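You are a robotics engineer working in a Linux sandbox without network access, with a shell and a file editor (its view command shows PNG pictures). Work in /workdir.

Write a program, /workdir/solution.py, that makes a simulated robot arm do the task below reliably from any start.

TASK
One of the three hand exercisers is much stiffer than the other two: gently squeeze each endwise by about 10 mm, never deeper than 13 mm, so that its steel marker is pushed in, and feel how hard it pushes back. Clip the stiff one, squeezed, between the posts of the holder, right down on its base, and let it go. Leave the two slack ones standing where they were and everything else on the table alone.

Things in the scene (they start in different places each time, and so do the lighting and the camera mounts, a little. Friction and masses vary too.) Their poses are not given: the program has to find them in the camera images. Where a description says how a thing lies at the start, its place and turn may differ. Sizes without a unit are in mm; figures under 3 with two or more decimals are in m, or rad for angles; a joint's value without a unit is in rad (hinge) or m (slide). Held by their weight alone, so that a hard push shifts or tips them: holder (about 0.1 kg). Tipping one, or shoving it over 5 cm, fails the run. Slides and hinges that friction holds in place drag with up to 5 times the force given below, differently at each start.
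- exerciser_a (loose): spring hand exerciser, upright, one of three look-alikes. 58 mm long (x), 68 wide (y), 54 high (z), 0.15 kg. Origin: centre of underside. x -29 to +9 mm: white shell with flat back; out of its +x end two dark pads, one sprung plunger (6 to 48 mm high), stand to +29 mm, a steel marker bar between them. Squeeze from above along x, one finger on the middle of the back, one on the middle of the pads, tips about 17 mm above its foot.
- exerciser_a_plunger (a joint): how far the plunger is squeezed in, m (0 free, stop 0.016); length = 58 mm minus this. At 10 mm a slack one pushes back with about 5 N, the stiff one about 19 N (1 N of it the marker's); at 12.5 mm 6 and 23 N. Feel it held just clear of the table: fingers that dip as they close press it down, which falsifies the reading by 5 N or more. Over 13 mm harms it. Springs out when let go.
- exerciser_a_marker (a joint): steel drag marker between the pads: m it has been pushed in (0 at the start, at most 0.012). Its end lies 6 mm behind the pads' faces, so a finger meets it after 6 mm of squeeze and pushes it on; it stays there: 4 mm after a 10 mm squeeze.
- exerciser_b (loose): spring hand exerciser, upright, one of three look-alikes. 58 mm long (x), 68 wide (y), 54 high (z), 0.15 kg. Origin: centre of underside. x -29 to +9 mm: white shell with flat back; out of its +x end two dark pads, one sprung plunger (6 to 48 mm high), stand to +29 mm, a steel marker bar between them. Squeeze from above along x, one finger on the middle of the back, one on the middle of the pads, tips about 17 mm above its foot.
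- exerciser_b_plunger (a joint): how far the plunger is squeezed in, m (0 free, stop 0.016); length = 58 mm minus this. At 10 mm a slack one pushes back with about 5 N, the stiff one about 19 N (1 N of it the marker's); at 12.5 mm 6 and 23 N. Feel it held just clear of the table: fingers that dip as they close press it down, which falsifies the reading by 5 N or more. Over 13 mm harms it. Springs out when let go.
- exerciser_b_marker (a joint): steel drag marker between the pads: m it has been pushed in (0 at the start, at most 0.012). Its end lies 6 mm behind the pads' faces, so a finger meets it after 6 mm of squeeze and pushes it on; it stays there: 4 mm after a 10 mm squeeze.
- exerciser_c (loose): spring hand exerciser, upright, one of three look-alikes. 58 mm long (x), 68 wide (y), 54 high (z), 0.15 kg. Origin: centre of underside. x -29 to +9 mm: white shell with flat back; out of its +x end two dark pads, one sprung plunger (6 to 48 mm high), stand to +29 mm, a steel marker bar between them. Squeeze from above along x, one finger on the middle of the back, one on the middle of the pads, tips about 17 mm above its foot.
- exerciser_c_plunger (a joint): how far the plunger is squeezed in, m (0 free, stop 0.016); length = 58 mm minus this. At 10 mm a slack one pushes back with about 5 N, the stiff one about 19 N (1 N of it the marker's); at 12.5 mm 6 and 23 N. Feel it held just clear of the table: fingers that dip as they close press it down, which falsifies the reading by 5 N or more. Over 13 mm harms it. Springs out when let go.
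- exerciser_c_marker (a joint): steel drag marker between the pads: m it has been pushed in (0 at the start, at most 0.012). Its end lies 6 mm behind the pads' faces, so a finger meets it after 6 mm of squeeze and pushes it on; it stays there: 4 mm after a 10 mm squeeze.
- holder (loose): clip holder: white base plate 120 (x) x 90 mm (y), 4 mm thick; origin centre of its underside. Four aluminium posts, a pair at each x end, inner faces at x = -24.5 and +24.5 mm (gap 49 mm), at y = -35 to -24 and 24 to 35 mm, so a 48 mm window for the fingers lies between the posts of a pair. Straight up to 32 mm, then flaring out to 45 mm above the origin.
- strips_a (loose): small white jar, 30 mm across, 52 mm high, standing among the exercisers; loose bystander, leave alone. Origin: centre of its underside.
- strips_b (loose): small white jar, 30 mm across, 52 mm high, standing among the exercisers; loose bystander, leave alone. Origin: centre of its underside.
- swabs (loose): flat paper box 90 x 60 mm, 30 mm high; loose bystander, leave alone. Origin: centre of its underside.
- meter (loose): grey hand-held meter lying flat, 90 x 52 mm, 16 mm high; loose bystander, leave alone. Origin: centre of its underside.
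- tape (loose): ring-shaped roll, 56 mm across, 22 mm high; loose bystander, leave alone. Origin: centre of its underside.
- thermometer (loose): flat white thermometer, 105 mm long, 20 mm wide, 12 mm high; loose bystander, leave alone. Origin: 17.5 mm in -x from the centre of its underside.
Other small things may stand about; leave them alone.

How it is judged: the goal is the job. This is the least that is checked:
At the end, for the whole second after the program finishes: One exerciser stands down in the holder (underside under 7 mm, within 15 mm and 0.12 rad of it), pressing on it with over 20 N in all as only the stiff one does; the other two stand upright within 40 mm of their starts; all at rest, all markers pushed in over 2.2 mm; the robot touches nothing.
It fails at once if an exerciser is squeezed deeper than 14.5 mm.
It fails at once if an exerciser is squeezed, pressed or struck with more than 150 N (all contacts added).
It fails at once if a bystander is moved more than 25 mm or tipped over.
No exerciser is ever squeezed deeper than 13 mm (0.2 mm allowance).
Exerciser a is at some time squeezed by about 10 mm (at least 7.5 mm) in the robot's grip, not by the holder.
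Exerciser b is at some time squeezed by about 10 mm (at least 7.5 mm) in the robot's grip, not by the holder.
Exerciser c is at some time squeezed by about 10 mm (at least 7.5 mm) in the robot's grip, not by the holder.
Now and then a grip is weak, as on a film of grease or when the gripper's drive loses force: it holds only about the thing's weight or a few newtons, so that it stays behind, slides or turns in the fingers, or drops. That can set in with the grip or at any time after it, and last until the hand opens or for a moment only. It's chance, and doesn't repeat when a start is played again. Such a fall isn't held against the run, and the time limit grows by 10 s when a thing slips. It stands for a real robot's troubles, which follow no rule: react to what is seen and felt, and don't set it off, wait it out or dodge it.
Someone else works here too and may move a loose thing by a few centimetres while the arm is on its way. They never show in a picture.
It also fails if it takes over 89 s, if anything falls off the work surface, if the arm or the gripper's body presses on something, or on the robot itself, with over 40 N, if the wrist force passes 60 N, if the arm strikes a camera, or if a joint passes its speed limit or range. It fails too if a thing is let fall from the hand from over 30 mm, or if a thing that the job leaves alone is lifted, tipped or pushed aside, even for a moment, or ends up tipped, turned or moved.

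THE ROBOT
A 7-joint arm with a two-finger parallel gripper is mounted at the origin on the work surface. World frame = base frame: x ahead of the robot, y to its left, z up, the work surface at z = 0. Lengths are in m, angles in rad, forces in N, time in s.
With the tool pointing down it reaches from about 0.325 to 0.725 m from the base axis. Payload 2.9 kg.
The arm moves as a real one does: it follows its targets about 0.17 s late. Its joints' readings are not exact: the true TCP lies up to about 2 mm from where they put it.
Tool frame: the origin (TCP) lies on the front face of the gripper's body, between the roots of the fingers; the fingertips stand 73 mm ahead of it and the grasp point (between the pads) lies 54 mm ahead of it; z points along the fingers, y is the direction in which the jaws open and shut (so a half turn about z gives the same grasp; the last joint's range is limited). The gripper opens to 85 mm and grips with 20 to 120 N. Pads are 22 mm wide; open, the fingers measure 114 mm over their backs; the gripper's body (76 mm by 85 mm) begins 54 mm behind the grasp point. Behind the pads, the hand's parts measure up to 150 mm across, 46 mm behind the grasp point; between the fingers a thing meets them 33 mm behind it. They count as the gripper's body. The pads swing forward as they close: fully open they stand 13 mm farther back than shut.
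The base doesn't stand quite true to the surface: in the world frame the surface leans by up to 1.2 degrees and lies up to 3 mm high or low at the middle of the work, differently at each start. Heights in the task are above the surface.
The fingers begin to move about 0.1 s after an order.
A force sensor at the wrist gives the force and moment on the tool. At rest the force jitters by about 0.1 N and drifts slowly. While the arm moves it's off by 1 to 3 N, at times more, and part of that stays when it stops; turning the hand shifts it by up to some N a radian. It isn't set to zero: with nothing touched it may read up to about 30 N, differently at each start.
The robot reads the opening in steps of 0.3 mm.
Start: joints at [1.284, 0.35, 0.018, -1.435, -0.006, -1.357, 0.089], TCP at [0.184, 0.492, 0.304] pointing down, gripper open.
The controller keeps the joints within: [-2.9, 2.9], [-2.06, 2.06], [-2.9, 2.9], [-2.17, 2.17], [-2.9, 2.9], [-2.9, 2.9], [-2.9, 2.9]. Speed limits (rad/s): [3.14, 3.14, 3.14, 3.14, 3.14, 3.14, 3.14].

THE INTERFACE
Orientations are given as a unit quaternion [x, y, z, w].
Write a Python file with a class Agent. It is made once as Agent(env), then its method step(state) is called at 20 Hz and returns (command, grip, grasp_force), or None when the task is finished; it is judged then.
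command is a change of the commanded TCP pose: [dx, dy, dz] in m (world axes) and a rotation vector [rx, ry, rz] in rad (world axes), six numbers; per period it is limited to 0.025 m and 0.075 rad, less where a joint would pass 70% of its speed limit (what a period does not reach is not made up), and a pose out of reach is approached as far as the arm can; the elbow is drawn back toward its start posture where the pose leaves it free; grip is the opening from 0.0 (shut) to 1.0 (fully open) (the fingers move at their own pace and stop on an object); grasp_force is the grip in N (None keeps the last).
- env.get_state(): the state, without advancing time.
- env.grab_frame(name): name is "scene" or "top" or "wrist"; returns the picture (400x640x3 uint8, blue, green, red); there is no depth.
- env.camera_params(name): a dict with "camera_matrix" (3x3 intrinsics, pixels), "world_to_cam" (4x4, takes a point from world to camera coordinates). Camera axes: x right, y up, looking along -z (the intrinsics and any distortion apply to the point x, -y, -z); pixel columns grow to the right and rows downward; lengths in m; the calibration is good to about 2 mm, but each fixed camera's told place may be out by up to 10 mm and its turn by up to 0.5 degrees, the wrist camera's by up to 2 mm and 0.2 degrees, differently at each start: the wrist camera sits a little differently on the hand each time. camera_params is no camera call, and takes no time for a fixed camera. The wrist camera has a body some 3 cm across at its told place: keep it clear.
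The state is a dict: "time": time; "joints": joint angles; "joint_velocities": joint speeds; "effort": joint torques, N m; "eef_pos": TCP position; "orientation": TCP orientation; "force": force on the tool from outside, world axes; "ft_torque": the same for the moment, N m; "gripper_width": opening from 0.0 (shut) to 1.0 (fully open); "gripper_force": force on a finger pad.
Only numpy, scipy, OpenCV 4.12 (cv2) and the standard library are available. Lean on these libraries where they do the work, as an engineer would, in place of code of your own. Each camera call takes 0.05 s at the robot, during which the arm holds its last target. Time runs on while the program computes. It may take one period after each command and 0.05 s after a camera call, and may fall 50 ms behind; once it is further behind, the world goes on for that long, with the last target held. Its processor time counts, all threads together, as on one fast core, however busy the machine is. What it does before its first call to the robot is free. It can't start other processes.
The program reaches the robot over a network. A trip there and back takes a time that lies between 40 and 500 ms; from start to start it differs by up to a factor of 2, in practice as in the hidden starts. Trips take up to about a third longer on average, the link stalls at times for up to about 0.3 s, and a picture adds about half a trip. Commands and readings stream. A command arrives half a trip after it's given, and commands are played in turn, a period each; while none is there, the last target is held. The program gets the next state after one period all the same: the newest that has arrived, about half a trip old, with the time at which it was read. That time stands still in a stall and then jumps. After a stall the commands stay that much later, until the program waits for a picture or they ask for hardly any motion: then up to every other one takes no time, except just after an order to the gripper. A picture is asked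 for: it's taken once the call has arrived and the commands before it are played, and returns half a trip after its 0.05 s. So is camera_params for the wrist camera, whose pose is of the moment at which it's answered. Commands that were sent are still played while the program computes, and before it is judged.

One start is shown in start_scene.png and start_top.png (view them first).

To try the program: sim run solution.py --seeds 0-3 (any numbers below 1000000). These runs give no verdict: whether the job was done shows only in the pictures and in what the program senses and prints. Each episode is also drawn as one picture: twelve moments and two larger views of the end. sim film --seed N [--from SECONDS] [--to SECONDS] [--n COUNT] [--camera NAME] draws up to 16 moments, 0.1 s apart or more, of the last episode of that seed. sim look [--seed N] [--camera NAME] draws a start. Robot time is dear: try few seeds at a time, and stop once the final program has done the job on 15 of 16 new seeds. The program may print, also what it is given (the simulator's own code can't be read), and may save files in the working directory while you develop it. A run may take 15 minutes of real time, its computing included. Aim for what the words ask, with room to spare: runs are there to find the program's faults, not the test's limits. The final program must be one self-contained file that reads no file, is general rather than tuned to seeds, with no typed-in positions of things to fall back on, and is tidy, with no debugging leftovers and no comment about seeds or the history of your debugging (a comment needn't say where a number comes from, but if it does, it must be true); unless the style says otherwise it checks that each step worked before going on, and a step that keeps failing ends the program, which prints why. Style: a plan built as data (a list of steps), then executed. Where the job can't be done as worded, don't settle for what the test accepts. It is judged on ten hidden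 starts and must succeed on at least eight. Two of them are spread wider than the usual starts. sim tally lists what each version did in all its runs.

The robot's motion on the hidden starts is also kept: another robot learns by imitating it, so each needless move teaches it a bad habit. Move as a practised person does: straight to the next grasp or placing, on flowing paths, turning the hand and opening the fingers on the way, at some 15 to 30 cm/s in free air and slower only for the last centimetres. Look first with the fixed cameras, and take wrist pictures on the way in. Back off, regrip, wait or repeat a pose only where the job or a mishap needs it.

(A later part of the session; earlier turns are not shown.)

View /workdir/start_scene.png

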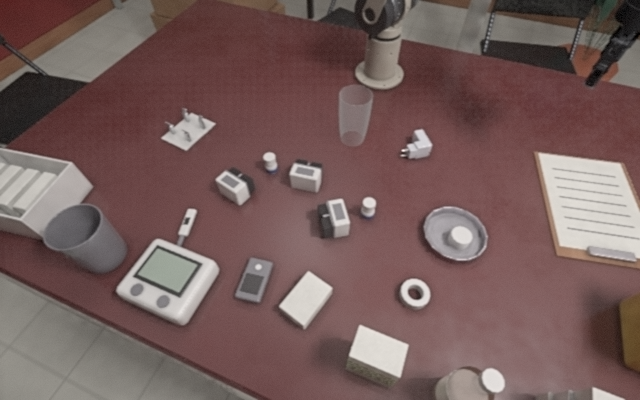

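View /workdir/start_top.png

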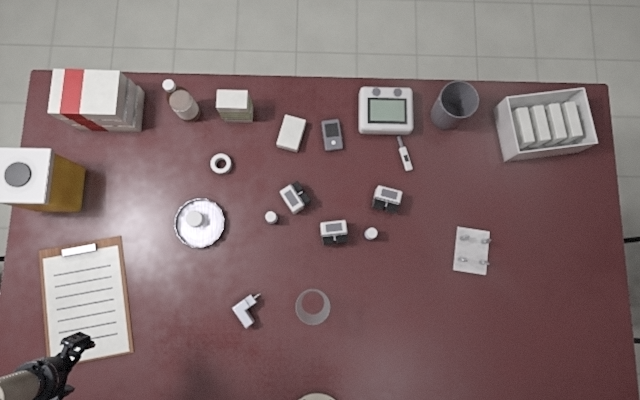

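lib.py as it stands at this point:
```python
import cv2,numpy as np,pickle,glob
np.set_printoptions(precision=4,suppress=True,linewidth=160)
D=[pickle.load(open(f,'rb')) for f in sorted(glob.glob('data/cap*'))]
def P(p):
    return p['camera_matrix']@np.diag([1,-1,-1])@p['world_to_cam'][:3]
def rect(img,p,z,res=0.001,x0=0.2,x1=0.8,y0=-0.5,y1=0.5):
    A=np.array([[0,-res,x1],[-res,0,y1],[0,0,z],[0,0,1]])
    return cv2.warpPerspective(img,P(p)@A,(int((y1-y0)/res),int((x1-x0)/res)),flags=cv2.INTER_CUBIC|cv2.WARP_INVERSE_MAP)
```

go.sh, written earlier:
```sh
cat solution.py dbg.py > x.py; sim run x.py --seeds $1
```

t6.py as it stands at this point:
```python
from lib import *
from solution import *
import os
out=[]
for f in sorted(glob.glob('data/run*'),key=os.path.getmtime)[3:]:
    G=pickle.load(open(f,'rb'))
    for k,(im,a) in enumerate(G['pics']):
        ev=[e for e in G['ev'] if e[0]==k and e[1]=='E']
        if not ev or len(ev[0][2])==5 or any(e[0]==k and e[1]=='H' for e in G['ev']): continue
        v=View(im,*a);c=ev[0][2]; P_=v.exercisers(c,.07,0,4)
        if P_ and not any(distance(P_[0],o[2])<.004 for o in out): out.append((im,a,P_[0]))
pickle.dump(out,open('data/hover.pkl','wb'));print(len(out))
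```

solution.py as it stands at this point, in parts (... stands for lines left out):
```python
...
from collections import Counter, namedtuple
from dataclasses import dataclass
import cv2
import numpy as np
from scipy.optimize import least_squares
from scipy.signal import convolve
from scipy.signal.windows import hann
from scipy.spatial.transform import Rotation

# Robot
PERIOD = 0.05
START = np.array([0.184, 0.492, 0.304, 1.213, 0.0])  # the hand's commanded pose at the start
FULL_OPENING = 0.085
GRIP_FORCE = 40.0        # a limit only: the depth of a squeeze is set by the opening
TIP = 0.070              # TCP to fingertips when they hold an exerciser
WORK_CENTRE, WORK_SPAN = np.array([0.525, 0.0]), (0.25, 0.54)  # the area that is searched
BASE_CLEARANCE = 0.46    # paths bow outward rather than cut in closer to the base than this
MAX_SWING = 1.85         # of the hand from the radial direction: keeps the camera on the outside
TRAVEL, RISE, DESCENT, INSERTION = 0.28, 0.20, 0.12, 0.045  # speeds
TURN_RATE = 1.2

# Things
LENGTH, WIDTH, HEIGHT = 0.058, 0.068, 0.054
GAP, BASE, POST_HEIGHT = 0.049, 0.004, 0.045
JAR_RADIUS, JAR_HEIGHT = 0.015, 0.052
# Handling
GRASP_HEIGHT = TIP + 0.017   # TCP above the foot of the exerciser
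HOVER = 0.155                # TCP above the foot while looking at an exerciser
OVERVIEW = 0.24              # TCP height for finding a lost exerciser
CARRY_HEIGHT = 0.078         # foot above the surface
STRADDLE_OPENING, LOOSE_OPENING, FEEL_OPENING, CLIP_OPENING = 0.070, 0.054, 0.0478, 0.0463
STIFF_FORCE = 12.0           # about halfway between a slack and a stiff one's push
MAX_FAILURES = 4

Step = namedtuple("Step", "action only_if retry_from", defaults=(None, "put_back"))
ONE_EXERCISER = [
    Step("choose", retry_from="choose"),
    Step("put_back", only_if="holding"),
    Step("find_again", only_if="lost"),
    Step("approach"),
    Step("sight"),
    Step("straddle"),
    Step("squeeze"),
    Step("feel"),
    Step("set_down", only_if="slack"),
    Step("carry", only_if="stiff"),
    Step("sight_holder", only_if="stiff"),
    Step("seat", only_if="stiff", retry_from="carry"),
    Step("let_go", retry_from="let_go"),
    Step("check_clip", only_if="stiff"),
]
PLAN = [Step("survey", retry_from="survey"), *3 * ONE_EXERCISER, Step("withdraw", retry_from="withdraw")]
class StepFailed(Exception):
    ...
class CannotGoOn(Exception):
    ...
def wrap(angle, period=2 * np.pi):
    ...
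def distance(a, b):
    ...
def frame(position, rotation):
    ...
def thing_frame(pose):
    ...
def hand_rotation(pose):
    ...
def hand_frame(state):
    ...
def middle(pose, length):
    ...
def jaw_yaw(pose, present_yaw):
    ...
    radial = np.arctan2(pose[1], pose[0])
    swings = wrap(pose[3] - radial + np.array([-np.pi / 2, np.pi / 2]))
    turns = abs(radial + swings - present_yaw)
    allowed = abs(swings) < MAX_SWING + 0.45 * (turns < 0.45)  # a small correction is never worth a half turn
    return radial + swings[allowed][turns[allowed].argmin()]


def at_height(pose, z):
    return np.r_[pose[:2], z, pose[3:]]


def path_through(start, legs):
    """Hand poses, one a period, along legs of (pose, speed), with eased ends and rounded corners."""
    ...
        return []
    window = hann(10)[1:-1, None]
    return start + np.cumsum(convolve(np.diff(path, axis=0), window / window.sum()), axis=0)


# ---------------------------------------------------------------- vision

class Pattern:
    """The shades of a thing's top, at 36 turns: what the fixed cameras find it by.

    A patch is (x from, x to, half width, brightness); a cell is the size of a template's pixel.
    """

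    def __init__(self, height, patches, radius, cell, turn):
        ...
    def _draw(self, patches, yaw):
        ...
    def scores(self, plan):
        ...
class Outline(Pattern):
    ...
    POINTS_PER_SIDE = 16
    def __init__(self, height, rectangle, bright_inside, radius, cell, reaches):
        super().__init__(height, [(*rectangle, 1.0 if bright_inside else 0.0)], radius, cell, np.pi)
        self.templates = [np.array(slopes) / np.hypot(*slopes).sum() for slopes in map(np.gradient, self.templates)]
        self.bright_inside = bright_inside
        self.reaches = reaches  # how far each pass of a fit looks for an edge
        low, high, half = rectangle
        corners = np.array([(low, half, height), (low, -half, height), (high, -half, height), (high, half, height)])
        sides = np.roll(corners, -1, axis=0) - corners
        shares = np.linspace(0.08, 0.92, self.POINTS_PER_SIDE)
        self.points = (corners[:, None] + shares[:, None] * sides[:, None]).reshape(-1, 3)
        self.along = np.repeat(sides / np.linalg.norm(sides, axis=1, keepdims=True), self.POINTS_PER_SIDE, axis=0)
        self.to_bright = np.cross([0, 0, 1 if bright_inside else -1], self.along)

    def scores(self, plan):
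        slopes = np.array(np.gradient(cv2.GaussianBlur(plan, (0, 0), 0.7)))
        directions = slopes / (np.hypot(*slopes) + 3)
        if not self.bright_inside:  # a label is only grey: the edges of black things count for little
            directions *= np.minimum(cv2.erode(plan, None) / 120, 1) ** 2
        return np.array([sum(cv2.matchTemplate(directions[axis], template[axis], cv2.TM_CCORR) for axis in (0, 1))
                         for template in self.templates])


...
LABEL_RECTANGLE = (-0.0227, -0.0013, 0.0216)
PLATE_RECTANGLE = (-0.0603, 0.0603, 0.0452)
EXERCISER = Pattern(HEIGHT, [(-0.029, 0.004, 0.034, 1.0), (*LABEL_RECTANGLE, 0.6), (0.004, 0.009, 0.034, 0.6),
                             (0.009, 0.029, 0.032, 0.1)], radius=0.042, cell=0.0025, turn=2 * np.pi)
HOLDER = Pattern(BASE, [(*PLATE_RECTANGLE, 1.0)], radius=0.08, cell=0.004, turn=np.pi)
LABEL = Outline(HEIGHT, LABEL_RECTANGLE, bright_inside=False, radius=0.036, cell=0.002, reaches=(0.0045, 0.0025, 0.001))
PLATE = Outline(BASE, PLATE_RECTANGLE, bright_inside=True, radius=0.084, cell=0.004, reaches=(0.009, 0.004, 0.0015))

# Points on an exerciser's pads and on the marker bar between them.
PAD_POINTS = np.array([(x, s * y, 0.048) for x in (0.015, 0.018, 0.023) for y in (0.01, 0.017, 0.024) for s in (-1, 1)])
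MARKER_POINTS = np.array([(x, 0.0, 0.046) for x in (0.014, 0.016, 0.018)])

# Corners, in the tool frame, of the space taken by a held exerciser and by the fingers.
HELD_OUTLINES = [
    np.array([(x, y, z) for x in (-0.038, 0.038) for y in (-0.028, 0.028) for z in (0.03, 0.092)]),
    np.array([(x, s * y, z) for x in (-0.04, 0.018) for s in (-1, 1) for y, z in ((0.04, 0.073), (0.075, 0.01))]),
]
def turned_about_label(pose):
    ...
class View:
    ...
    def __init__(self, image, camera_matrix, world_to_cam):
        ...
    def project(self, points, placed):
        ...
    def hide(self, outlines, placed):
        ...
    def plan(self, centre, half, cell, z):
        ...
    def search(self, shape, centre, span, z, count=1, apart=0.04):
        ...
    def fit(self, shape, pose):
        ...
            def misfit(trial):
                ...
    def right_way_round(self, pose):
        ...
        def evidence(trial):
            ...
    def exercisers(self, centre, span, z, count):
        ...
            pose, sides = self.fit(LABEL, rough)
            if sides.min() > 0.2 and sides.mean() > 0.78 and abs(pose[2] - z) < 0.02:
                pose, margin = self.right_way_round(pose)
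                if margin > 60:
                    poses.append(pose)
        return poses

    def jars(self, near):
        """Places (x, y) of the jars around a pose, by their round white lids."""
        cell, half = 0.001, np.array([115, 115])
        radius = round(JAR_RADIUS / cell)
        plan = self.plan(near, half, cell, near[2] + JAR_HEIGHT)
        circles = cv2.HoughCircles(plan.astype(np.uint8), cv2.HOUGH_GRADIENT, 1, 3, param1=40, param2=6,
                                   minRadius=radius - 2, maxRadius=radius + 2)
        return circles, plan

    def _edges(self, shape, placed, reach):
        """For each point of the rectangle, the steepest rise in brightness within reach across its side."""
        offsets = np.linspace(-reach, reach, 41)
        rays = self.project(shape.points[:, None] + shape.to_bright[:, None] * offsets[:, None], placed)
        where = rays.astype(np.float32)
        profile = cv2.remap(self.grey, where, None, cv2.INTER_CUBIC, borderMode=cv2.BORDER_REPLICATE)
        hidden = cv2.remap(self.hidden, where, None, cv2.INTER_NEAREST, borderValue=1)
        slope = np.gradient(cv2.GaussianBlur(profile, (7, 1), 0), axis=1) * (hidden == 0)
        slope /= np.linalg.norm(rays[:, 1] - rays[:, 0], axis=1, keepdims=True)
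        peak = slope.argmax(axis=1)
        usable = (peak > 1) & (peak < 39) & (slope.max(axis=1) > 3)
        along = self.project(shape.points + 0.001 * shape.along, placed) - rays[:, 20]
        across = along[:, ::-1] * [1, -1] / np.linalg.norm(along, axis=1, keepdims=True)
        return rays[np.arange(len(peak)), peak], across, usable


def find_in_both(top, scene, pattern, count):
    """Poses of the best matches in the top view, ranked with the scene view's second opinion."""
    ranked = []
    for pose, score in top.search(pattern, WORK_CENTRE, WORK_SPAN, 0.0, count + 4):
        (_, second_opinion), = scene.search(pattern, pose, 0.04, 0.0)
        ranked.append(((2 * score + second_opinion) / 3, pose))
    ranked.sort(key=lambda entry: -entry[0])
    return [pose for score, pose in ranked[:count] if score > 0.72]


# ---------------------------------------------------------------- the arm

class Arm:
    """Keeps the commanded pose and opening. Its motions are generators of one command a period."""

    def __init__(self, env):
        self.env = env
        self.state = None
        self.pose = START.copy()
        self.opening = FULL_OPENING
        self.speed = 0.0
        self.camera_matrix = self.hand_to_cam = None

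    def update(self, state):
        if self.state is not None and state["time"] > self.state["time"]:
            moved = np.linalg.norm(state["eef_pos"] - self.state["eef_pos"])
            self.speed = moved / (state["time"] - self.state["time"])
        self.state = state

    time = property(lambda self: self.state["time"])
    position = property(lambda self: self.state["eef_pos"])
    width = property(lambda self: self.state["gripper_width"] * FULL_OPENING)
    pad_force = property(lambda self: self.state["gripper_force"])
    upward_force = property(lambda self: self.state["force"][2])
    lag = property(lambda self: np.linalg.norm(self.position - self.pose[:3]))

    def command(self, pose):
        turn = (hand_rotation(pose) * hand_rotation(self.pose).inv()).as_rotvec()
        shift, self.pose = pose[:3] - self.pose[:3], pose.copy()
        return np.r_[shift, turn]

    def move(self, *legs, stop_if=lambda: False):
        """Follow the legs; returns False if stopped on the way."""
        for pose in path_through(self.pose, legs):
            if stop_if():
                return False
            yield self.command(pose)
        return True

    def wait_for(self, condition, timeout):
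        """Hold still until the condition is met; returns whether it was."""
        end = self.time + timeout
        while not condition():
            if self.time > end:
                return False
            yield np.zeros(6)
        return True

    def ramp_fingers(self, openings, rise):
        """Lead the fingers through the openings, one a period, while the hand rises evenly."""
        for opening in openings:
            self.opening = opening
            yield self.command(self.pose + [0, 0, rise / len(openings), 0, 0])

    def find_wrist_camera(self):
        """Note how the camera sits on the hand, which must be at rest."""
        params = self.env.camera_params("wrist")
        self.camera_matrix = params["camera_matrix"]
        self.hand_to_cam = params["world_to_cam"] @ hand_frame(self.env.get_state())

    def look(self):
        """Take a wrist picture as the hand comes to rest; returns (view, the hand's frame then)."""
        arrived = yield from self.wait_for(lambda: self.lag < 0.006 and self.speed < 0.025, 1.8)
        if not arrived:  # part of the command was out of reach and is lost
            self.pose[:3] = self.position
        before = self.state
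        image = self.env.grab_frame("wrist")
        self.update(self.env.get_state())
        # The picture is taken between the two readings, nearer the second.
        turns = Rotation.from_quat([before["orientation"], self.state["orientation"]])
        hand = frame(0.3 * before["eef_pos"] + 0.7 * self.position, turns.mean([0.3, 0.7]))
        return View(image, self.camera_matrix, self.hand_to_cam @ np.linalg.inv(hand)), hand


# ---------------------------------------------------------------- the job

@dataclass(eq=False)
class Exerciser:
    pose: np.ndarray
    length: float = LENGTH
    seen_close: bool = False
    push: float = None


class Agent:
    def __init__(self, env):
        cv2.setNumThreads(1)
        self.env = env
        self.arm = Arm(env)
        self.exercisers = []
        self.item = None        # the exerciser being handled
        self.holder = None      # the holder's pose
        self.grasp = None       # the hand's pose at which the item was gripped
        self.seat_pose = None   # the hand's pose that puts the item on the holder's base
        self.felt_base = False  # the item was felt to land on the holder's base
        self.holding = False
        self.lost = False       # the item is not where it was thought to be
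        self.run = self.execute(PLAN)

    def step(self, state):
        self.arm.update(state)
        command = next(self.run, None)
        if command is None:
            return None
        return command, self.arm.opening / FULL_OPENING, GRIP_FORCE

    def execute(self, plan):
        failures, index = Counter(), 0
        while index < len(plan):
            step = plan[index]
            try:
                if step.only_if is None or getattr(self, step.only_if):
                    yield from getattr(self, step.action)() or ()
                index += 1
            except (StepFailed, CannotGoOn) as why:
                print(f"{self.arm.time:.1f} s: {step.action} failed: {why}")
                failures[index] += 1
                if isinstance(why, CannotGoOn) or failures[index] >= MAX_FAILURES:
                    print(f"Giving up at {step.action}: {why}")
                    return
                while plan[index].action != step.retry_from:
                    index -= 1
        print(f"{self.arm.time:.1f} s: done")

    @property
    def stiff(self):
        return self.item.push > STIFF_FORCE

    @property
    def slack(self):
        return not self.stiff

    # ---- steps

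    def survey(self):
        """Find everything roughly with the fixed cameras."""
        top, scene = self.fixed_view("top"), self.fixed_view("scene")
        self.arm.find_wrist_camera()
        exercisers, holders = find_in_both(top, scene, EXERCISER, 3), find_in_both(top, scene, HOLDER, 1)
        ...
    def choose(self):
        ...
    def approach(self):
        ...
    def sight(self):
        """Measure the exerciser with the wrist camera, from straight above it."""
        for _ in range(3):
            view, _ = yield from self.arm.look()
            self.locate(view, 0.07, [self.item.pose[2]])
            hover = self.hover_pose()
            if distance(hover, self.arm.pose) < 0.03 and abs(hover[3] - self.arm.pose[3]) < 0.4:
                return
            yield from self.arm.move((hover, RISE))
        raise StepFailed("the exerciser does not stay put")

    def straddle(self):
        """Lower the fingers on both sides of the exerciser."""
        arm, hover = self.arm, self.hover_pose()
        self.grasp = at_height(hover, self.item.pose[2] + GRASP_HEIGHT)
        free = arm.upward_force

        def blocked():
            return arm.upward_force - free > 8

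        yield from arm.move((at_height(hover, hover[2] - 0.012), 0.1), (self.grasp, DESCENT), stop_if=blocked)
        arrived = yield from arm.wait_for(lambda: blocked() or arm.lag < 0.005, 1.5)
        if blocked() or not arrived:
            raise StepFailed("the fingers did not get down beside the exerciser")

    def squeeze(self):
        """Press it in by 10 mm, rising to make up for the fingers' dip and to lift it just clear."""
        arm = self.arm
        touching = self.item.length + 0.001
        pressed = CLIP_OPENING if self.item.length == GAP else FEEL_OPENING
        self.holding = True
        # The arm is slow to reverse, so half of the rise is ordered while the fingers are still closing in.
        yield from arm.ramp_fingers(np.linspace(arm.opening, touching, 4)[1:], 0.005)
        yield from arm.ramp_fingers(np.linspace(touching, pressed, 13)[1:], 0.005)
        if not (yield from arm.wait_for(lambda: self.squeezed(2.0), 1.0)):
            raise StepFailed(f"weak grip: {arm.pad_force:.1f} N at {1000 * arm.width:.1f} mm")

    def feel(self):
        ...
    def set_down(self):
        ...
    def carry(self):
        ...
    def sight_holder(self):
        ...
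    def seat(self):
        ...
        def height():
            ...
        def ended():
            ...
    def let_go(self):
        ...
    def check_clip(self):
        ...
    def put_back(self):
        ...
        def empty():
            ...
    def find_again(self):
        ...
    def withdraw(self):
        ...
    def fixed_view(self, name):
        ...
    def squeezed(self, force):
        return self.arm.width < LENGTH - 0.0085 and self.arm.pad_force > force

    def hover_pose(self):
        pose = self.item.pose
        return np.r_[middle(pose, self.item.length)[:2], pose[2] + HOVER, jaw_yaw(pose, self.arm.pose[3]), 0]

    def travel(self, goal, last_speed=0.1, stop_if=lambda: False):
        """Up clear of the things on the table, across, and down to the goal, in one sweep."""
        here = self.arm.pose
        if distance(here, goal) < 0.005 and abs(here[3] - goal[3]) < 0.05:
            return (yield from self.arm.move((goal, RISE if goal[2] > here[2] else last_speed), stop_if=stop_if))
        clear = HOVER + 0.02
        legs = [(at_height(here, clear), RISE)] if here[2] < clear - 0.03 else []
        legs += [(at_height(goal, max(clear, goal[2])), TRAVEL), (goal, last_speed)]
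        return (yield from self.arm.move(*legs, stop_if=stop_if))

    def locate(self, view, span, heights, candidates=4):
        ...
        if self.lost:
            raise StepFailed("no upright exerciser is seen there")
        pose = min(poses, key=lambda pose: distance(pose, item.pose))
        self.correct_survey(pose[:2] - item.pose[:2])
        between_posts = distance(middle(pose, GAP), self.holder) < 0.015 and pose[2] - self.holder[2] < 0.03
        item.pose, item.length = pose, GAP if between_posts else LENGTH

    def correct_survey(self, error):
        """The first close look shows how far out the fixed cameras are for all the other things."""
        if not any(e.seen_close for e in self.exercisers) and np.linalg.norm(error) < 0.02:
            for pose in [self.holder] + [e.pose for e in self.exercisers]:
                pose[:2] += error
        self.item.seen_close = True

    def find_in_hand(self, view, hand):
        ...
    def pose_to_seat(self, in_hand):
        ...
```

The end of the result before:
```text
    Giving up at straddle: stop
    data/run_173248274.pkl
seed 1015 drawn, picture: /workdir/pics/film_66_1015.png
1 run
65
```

```bash
cd /workdir; cat > t7.py <<'E'
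from lib import *
from solution import *
O=pickle.load(open('data/hover.pkl','rb'))
disc=cv2.GaussianBlur(cv2.circle(np.zeros((41,41),np.float32),(20,20),15,1,-1),(0,0),1.0);T=np.array(np.gradient(disc));T/=np.hypot(*T).sum()
I=[];S=[]
for im,a,p in O:
    v=View(im,*a); plan=v.plan(p,np.array([115,115]),.001,p[2]+.052)
    sl=np.array(np.gradient(cv2.GaussianBlur(plan,(0,0),.7)));d=sl/(np.hypot(*sl)+2)
    sc=sum(cv2.matchTemplate(d[i],T[i],cv2.TM_CCORR) for i in(0,1))
    o=cv2.cvtColor(plan.clip(0,255).astype(np.uint8),cv2.COLOR_GRAY2BGR)
    for _ in range(4):
        _,m,_,(i,j)=cv2.minMaxLoc(sc);cv2.circle(sc,(i,j),20,-1,-1)
        if m<.3:break
        inner=plan[j+11:j+30,i+11:i+30];q=np.percentile(inner,[25,50,75])
        cv2.circle(o,(i+20,j+20),15,(0,255,0) if m>.45 else (0,0,255),1);cv2.putText(o,'%d/%d/%d'%(m*100,q[1],q[2]-q[0]),(max(0,min(i-15,140)),j+4),0,.42,(0,255,255),1)
    I.append(o)
I+=[I[0]*0]*(72-len(I))
cv2.imwrite('m.png',np.vstack([np.hstack(I[i:i+9]) for i in range(0,72,9)]))
E
python3 t7.py
```

View /workdir/m.png

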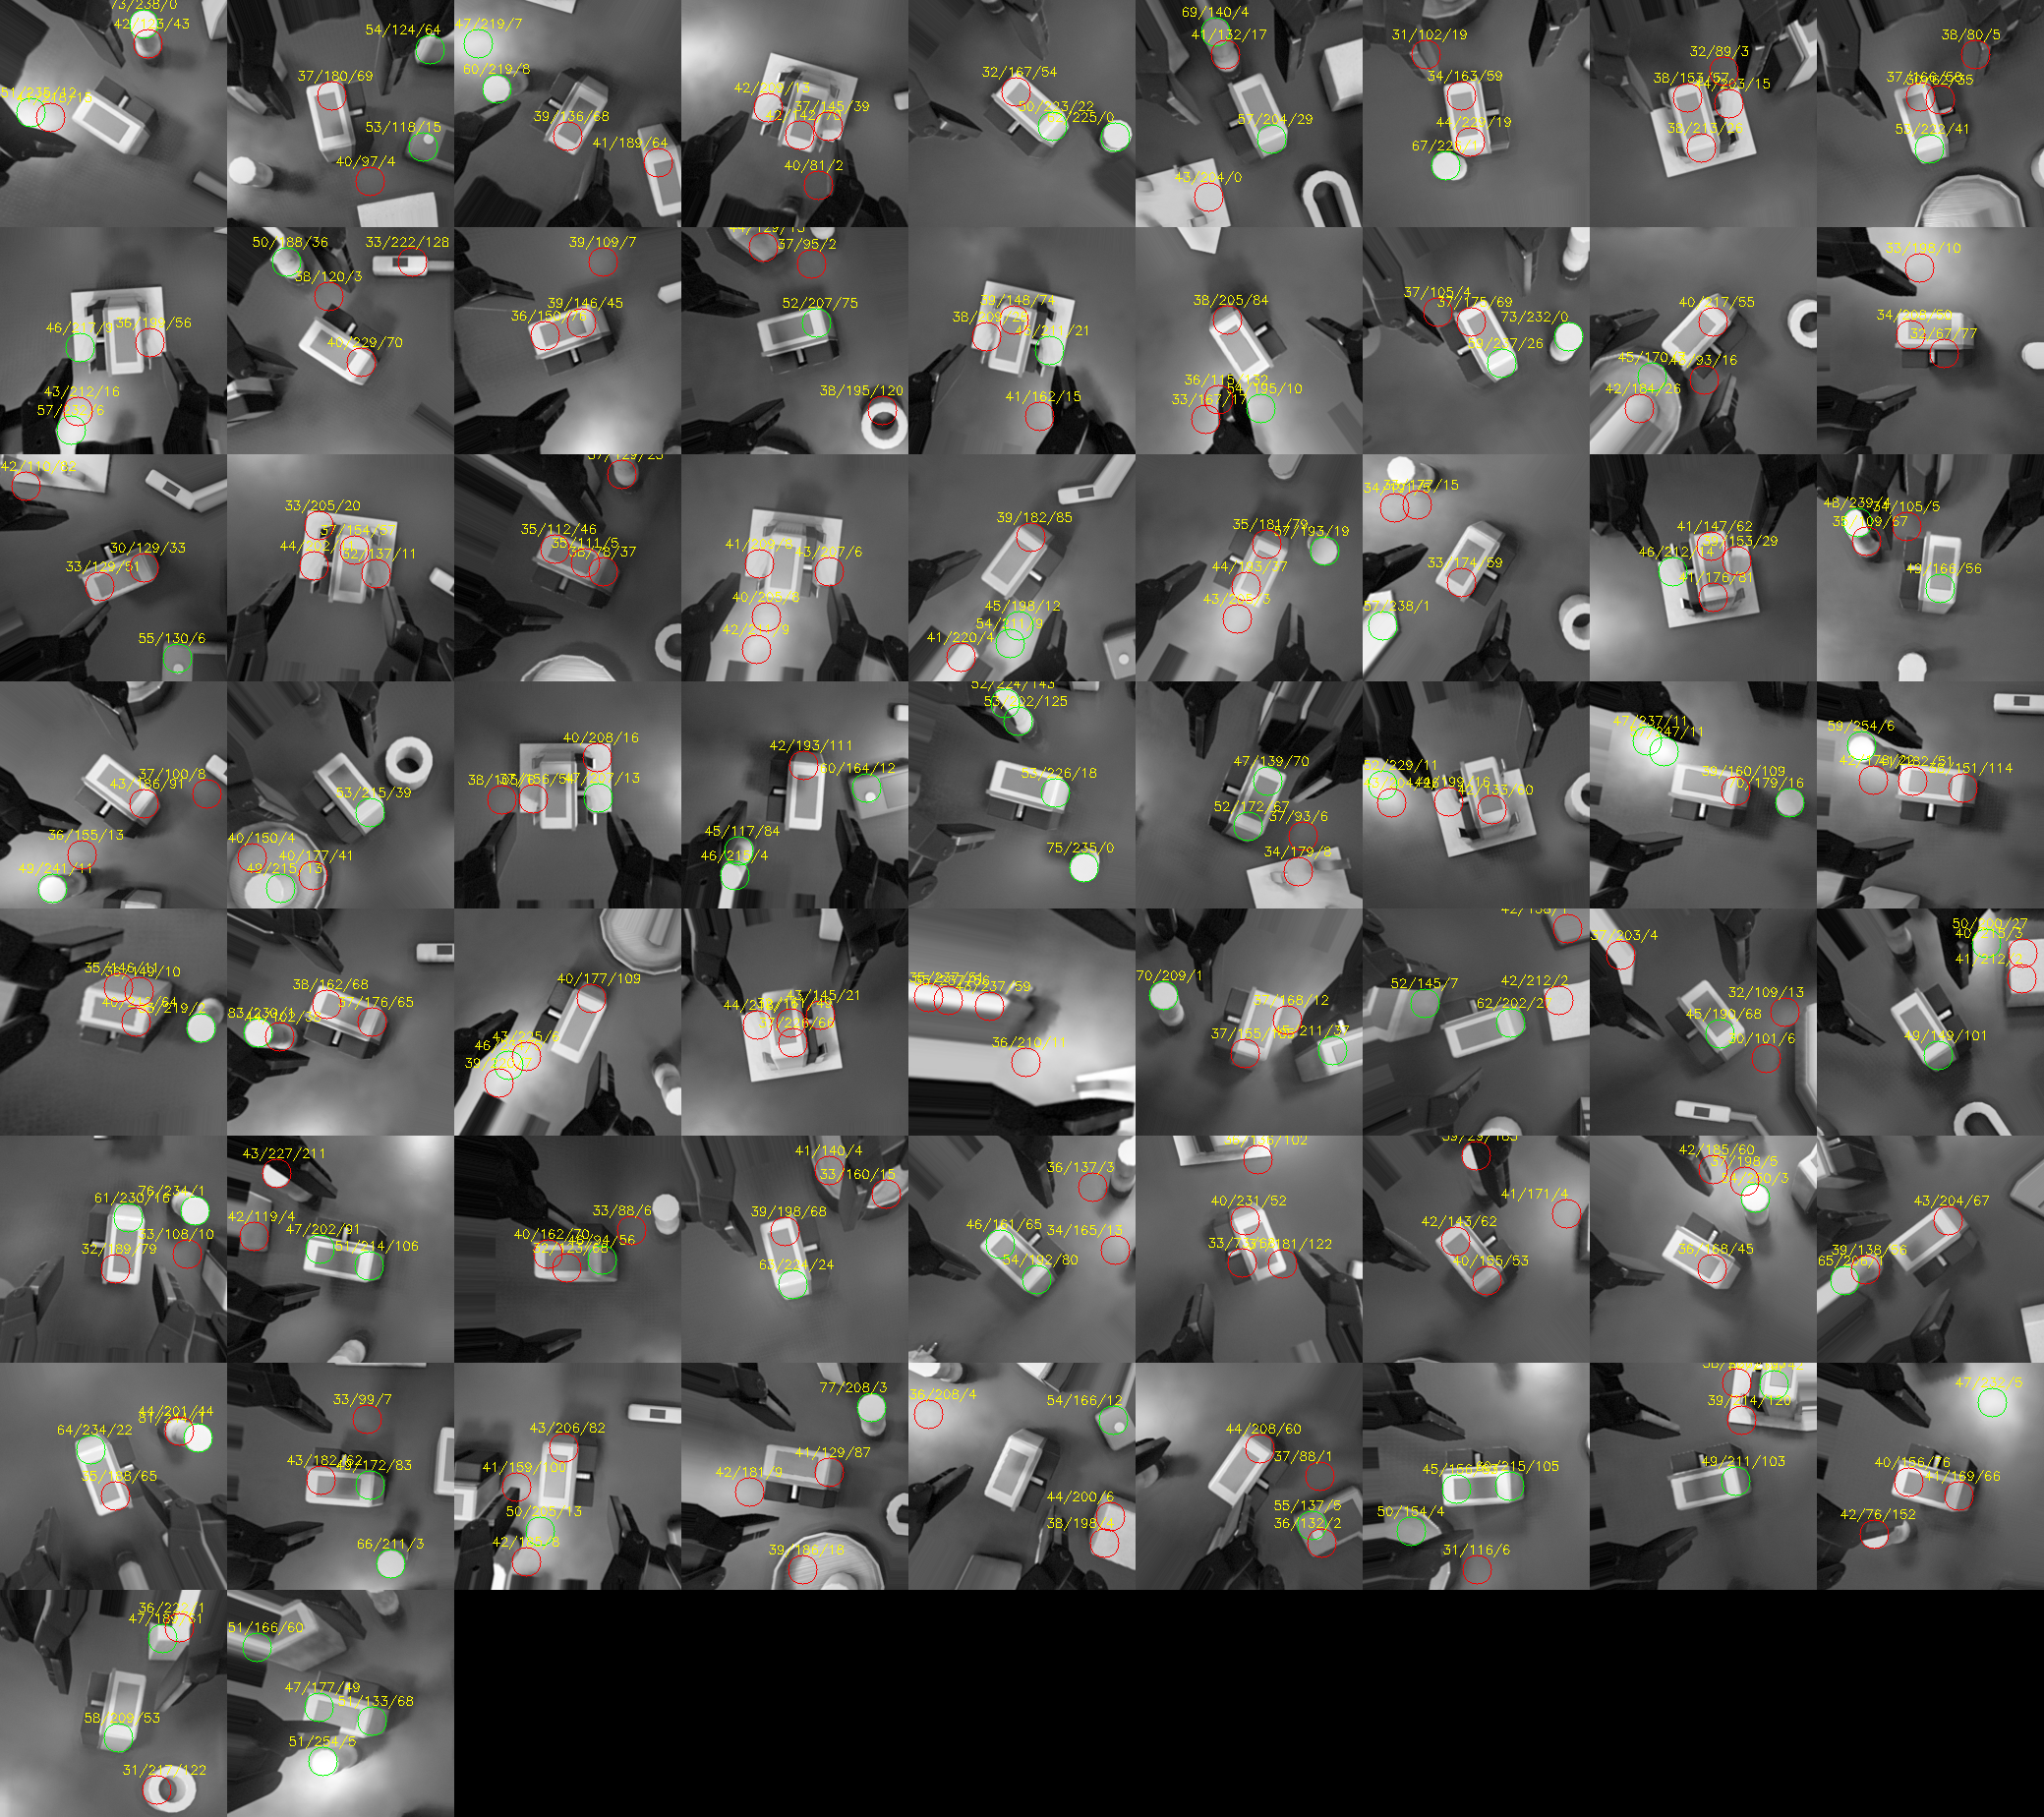

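```bash
cd /workdir; cat > t7.py <<'E'
from lib import *
from solution import *
O=pickle.load(open('data/hover.pkl','rb'))
g=np.hypot(*np.mgrid[-20:21,-20:21]).astype(np.float32)
T=np.array(np.gradient(cv2.GaussianBlur(np.clip(14.8-g,0,1),(0,0),.7)));T/=np.hypot(*T).sum()
I=[];S=[]
for n,(im,a,p) in enumerate(O):
    v=View(im,*a); plan=v.plan(p,np.array([115,115]),.001,p[2]+.052)
    sl=np.array(np.gradient(cv2.GaussianBlur(plan,(0,0),.7)-cv2.GaussianBlur(plan,(0,0),2.5)));d=sl/(np.hypot(*sl)+2)
    sc=sum(cv2.matchTemplate(d[i],T[i],cv2.TM_CCORR) for i in(0,1))
    o=cv2.cvtColor(plan.clip(0,255).astype(np.uint8),cv2.COLOR_GRAY2BGR)
    for _ in range(6):
        _,m,_,(i,j)=cv2.minMaxLoc(sc);cv2.circle(sc,(i,j),25,-1,-1)
        if m<.22:break
        l=(np.linalg.inv(thing_frame(p))@np.r_[p[:2]+(np.array([i,j])-95)*.001,0,1])[:2]
        if abs(l[0])<.04 and abs(l[1])<.045: continue
        inner=plan[j+11:j+30,i+11:i+30];q=np.percentile(inner,[25,50,75])
        cl=np.linalg.norm(np.maximum(abs(l)-[.05,.0135],0))-.015
        S.append((cl*1000,n,m,q[1],q[2]-q[0],*l*1000))
        o2=cv2.circle(o.copy(),(i+20,j+20),15,(0,255,0),1);o2=cv2.getRectSubPix(o2,(100,100),(i+20,j+20));cv2.putText(o2,'%d:%d c%d'%(n,m*100,cl*1000),(0,12),0,.42,(0,255,255),1);I.append((m,o2))
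np.set_printoptions(precision=2);print(np.array(sorted(S))[:22])
I=[x[1] for x in sorted(I,key=lambda x:-x[0])];I+=[I[0]*0]*(-len(I)%14)
cv2.imwrite('m.png',np.vstack([np.hstack(I[i:i+14]) for i in range(0,len(I),14)]))
E
python3 t7.py
```

View /workdir/m.png

```text
[[-15.     1.     0.23  66.06  37.27 -46.37 -12.55]
 [-15.    28.     0.27  90.63  20.93 -46.36  12.47]
 [ -9.47   8.     0.25  71.5   58.65 -46.41 -19.03]
 [ -8.81  41.     0.23  53.05  13.25 -56.19  -8.28]
 [ -7.29  16.     0.23  87.8   25.5  -45.94  21.21]
 [ -7.11  30.     0.29  54.22  56.37 -46.83 -21.39]
 [ -4.82   2.     0.23  70.9   36.79 -44.92 -23.68]
 [ -4.41  46.     0.26  57.53  45.5  -46.1  -24.09]
 [ -3.    39.     0.23  83.56  57.32 -47.7  -25.5 ]
 [ -2.09   7.     0.23  73.24  35.97 -47.76 -26.41]
 [ -1.95  64.     0.35 255.     2.15 -63.05  -1.2 ]
 [ -1.69  56.     0.3   62.41  48.73 -54.97  25.85]
 [  0.33  45.     0.24  75.12  72.41 -45.9  -28.83]
 [  2.3   26.     0.35 108.91  51.29  66.47  18.8 ]
 [  3.06  16.     0.23  77.47  63.17  60.67  28.07]
 [  3.5   57.     0.27  87.61  87.79  60.3   28.87]
 [  3.57  17.     0.23  51.13  28.63  58.52  30.  ]
 [  3.64  25.     0.23  79.06   4.01 -46.55  32.14]
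 [  4.31  41.     0.35  56.35   8.15 -67.93  20.67]
 [  4.4   49.     0.26  55.6   34.    63.72 -27.21]
 [  4.53  44.     0.36  28.34  48.03  59.25 -30.7 ]
 [  5.31  30.     0.25 161.86   9.97 -70.31  11.56]]
```

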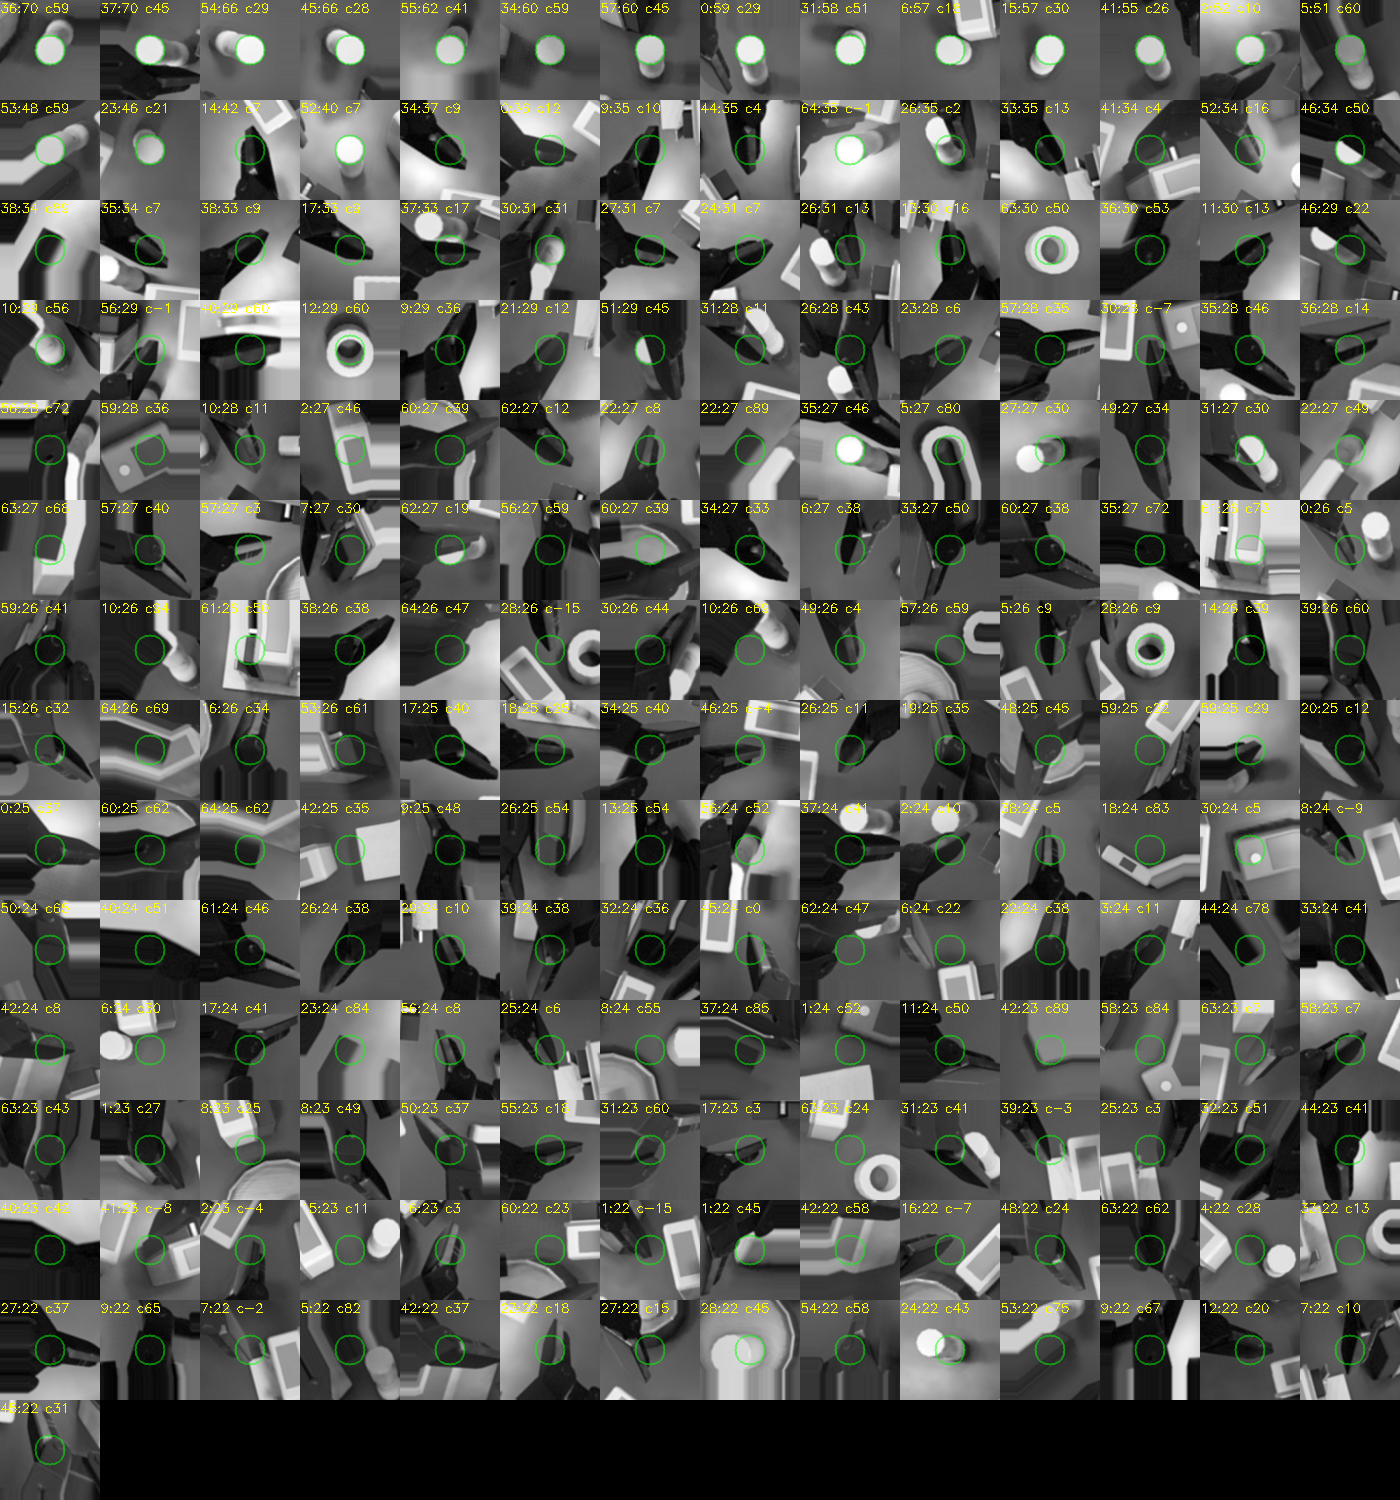

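```bash
cd /workdir; python3 - <<'E'
s=open('solution.py').read()
def rep(a,b):
    global s
    assert s.count(a)==1,a
    s=s.replace(a,b)
def between(a,b,new):
    global s
    i=s.index(a);j=s.index(b,i); s=s[:i]+new+s[j:]
between("    def jars(self","    def _edges",'''    def jars(self, near):
        """Places (x, y) of the jars around a pose, by their round white lids."""
        half = np.array([115, 115])
        plan = self.plan(near, half, LID_CELL, near[2] + JAR_HEIGHT)
        sharp = cv2.GaussianBlur(plan, (0, 0), 0.7) - cv2.GaussianBlur(plan, (0, 0), 2.5)  # glare has no sharp rim
        border = LID_EDGES.shape[-1] // 2
        whiteness = np.minimum(cv2.blur(plan, (19, 19))[border:-border, border:-border] / 200, 1)
        scores = edge_scores(edge_directions(sharp, 2), LID_EDGES) * whiteness ** 2
        peaks = (scores > 0.25) & (scores == cv2.dilate(scores, np.ones((31, 31))))
        return near[:2] + (np.argwhere(peaks)[:, ::-1] + border - half) * LID_CELL

''')
rep('''class Pattern:''','''def edge_template(drawing):
    slopes = np.array(np.gradient(drawing))
    return slopes / np.hypot(*slopes).sum()


def edge_directions(plan, noise):
    slopes = np.array(np.gradient(plan))
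    return slopes / (np.hypot(*slopes) + noise)


def edge_scores(directions, template):
    return sum(cv2.matchTemplate(directions[axis], template[axis], cv2.TM_CCORR) for axis in (0, 1))


class Pattern:''')
rep("[np.array(slopes) / np.hypot(*slopes).sum() for slopes in map(np.gradient, self.templates)]","[edge_template(drawing) for drawing in self.templates]")
rep('''        slopes = np.array(np.gradient(cv2.GaussianBlur(plan, (0, 0), 0.7)))
        directions = slopes / (np.hypot(*slopes) + 3)
''','''        directions = edge_directions(cv2.GaussianBlur(plan, (0, 0), 0.7), 3)
''')
rep('''        return np.array([sum(cv2.matchTemplate(directions[axis], template[axis], cv2.TM_CCORR) for axis in (0, 1))
                         for template in self.templates])
''','''        return np.array([edge_scores(directions, template) for template in self.templates])
''')
rep('''
# Points on an exerciser's pads''','''LID_CELL = 0.001
LID_EDGES = edge_template(cv2.GaussianBlur(
    np.clip(JAR_RADIUS / LID_CELL - np.hypot(*np.mgrid[-20:21, -20:21]), 0, 1).astype(np.float32), (0, 0), 0.7))

# Points on an exerciser's pads''')
rep('''GRIP_FORCE = 40.0        # a limit only: the depth of a squeeze is set by the opening
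''','''GRIP_FORCE = 40.0        # a limit only: the depth of a squeeze is set by the opening
LIGHT_FORCE = 20.0       # for holding an exerciser by its hard sides
FINGER_THICKNESS, FINGER_HALF_WIDTH = 0.0145, 0.0135
''')
rep('''MAX_FAILURES = 4
''','''SIDE_OPENING, SIDE_X = 0.080, -0.012  # a grip across the shell, and where along x it is taken
MIN_ROOM = 0.0025            # between a finger and a neighbour
MAX_FAILURES = 4

# Ground that must be free, in an exerciser's frame: (x of the middle, half length, half width)
BODY = (0.0, LENGTH / 2, WIDTH / 2)
END_GRIP = (0.0, STRADDLE_OPENING / 2 + FINGER_THICKNESS, FINGER_HALF_WIDTH)
SIDE_GRIP = (SIDE_X, FINGER_HALF_WIDTH, SIDE_OPENING / 2 + FINGER_THICKNESS)
''')
rep('''    Step("sight"),
''','''    Step("sight"),
    Step("make_room", only_if="crowded"),
    Step("approach", only_if="crowded"),
    Step("sight", only_if="crowded"),
''')
rep('''def at_height(''','''def room(pose, ground, obstacles):
    """The least gap between a piece of ground at an exerciser's pose and obstacles, each (x, y, radius)."""
    x, half_length, half_width = ground
    local = (obstacles[:, :2] - pose[:2]) @ thing_frame(pose)[:2, :2] - [x, 0]
    gaps = np.linalg.norm(np.maximum(abs(local) - [half_length, half_width], 0), axis=1) - obstacles[:, 2]
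    return gaps.min(initial=np.inf)


def rim(pose):
    """An exerciser as obstacles: points round its edge."""
    corners = np.array([(-1, -1), (1, -1), (1, 1), (-1, 1)]) * BODY[1:]
    points = np.linspace(corners, np.roll(corners, 1, axis=0), 12, endpoint=False).reshape(-1, 2)
    return np.c_[pose[:2] + points @ thing_frame(pose)[:2, :2].T, np.zeros(len(points))]


def at_height(''')
rep("        self.opening = FULL_OPENING\n","        self.opening, self.grip_force = FULL_OPENING, GRIP_FORCE\n")
rep("self.arm.opening / FULL_OPENING, GRIP_FORCE","self.arm.opening / FULL_OPENING, self.arm.grip_force")
rep("        self.grasp = None ","        self.obstacles = None   # what stands close to the item\n        self.grasp = None ")
rep('''    # ---- steps
''','''    @property
    def crowded(self):
        return room(self.item.pose, END_GRIP, self.obstacles) < MIN_ROOM

    # ---- steps
''')
rep('''        """Measure the exerciser with the wrist camera, from straight above it."""''','''        """Measure the exerciser and its surroundings with the wrist camera, from straight above it."""''')
rep('''< 0.4:
                return
''','''< 0.4:
                self.obstacles = self.neighbours(view)
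                return
''')
between("    def straddle","    def squeeze(self)",'''    def make_room(self):
        """A finger would strike a neighbour: take the exerciser by its sides and shift it just clear."""
        arm, pose = self.arm, self.item.pose
        steps = np.linspace(-0.024, 0.024, 13)
        shifts = sorted((np.array([x, y, 0, 0]) for x in steps for y in steps), key=np.linalg.norm)
        shift = next((shift for shift in shifts if all(room(pose + shift, ground, self.obstacles) > 0.007
                                                       for ground in (END_GRIP, SIDE_GRIP, BODY))), None)
        if shift is None or room(pose, SIDE_GRIP, self.obstacles) < MIN_ROOM:
            raise CannotGoOn("there is no room for the fingers on any side of the exerciser")
        shell = (thing_frame(pose) @ [SIDE_X, 0, 0, 1])[:2]
        hover = np.r_[shell, pose[2] + HOVER, jaw_yaw(pose + [0, 0, 0, np.pi / 2], arm.pose[3]), 0]
        arm.opening = SIDE_OPENING
        yield from arm.move((hover, RISE))
        yield from self.lower_fingers(hover)
        arm.grip_force = LIGHT_FORCE
        yield from arm.ramp_fingers(np.linspace(SIDE_OPENING, WIDTH - 0.006, 7)[1:], 0.003)
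        if (yield from arm.wait_for(lambda: arm.pad_force > 8, 1.0)):
            place = arm.pose + np.r_[shift, 0]
            yield from arm.move((place + [0, 0, 0.005, 0, 0], 0.05), (place, 0.05))
            yield from arm.wait_for(lambda: arm.lag < 0.003, 1.0)
            self.item.pose = pose + shift
        arm.opening, arm.grip_force = SIDE_OPENING, GRIP_FORCE
        if not (yield from arm.wait_for(lambda: arm.width > WIDTH + 0.004, 1.5)):
            raise CannotGoOn("the fingers did not open")
        yield from arm.move((at_height(arm.pose, hover[2]), RISE))

    def straddle(self):
        """Lower the fingers at both ends of the exerciser."""
        if self.crowded:
            raise StepFailed("there is still no room for the fingers")
        yield from self.lower_fingers(self.hover_pose())

''')
rep('''    def travel(self''','''    def lower_fingers(self, hover):
        """Line up under the hover pose and go down to grasping height, stopping on any contact."""
        arm = self.arm
        self.grasp = at_height(hover, self.item.pose[2] + GRASP_HEIGHT)
        free = arm.upward_force

        def blocked():
            return arm.upward_force - free > 8

        yield from arm.move((at_height(hover, hover[2] - 0.012), 0.1), (self.grasp, DESCENT), stop_if=blocked)
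        arrived = yield from arm.wait_for(lambda: blocked() or arm.lag < 0.005, 1.5)
        if blocked() or not arrived:
            raise StepFailed("the fingers did not get down beside the exerciser")

    def travel(self''')
rep('''    def correct_survey''','''    def neighbours(self, view):
        """The jars and other exercisers around the item, as obstacles."""
        pose = self.item.pose
        obstacles = [np.empty((0, 3))]
        if self.item.length == GAP:  # the holder's plate keeps everything away
            return obstacles[0]
        for place in view.jars(pose):
            jar = np.array([[*place, JAR_RADIUS]])
            if room(pose, BODY, jar) > -0.005:  # else it is a corner of the exerciser itself
                obstacles.append(jar)
        for other in self.exercisers:
            if other is not self.item and distance(other.pose, pose) < 0.13:
                seen = [p for p in view.exercisers(other.pose, 0.045, other.pose[2], 2) if distance(p, pose) > 0.05]
                other.pose = min(seen, key=lambda p: distance(p, other.pose), default=other.pose)
                obstacles.append(rim(other.pose))
        return np.vstack(obstacles)

    def correct_survey''')
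open('solution.py','w').write(s)
E
cat > t8.py <<'E'
from lib import *
from solution import *
import time
O=pickle.load(open('data/hover.pkl','rb'));R_=[]
for n,(im,a,p) in enumerate(O):
    t=time.process_time();J=View(im,*a).jars(p);t=time.process_time()-t
    J=np.c_[J,np.full(len(J),.015)];J=np.array([j for j in J if room(p,BODY,j[None])>-.005]).reshape(-1,3)
    R_.append((room(p,END_GRIP,J)*1e3,n,len(J),t))
print(np.array(sorted(R_))[:10])
C=[]
for d in D:
    top,sc=View(d['top'][0],**d['top'][1]),View(d['scene'][0],**d['scene'][1])
    E=[top.right_way_round(max([top.search(LABEL,g,.008,0)[0] for g in (e,turned_about_label(e))],key=lambda m:m[1])[0])[0] for e in find_in_both(top,sc,EXERCISER,3)]
    C+=[room(a,END_GRIP,rim(b))*1e3 for a in E for b in E if a is not b]
print(np.sort(C)[:6])
E
python3 t8.py; sh go.sh 1015
```

```text
[[-1.4479 64.      1.      0.038 ]
 [ 7.9431 52.      1.      0.0371]
 [11.2392  2.      1.      0.0387]
 [18.8279  6.      1.      0.039 ]
 [21.3019 23.      1.      0.0385]
 [26.5901 41.      1.      0.037 ]
 [29.3269 45.      1.      0.0376]
 [29.512   0.      1.      0.0429]
 [29.6687 54.      1.      0.0374]
 [30.9459 15.      1.      0.0382]]
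[11.6708 33.9491 36.0951 36.3096 42.2511 49.3405]
seed 1015: ran (48.37 s, 0.19 s of it while the program computed)
  peaks (forces smoothed over 0.04 s; joint_speed as a share of its limit): {'wrist_N': 11.97, 'joint_speed': 0.38}; upsets: ['exerciser_a was moved 29 mm at 2.9 s']
  printed:
      press 3.5 dz at contact [np.float64(0.8)]
    5.6 s: pushes back with 5.9 N, squeezed 10.2 mm
      press 0.7 dz at contact [np.float64(0.3)]
    17.7 s: pushes back with 17.3 N, squeezed 9.9 mm
    inhand [ 0.2  1.1 88.3] side 1.0 tilt -0.021 corr [  -12.4   -18.9   -72.7 -1483.5] sides [1.  0.6 0.  0.1]
    inhand [ 0.5  1.4 88. ] side 1.0 tilt -0.023 corr [ -28.3   24.2 -103.     0. ] sides [0.8 0.  0.1 0.1]
    inhand [ 0.2  1.2 88.3] side 1.0 tilt -0.02 corr [  39.5   -9.6 -132.7 1483.5] sides [0.  0.7 1.  0.8]
    25.6 s: sight_holder failed: cannot make out the holder
      press 5.6 dz at contact [np.float64(0.5)]
    32.8 s: pushes back with 15.7 N, squeezed 9.9 mm
    inhand [ 1.9  1.2 89.4] side 1.0 tilt -0.023 corr [ -3.2  -0.5 -66.8 -33.8] sides [0.8 0.  0.5 1. ]
    seat dz 1.0 w 46.7 F 20.3
    clip [-0.6 -0.9  4.2] 0.004
      press 0.5 dz at contact [np.float64(1.1)]
    44.8 s: pushes back with 5.1 N, squeezed 10.2 mm
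    46.6 s: done
    data/run_453552601.pkl
seed 1015 drawn, picture: /workdir/pics/film_67_1015.png
1 run
```

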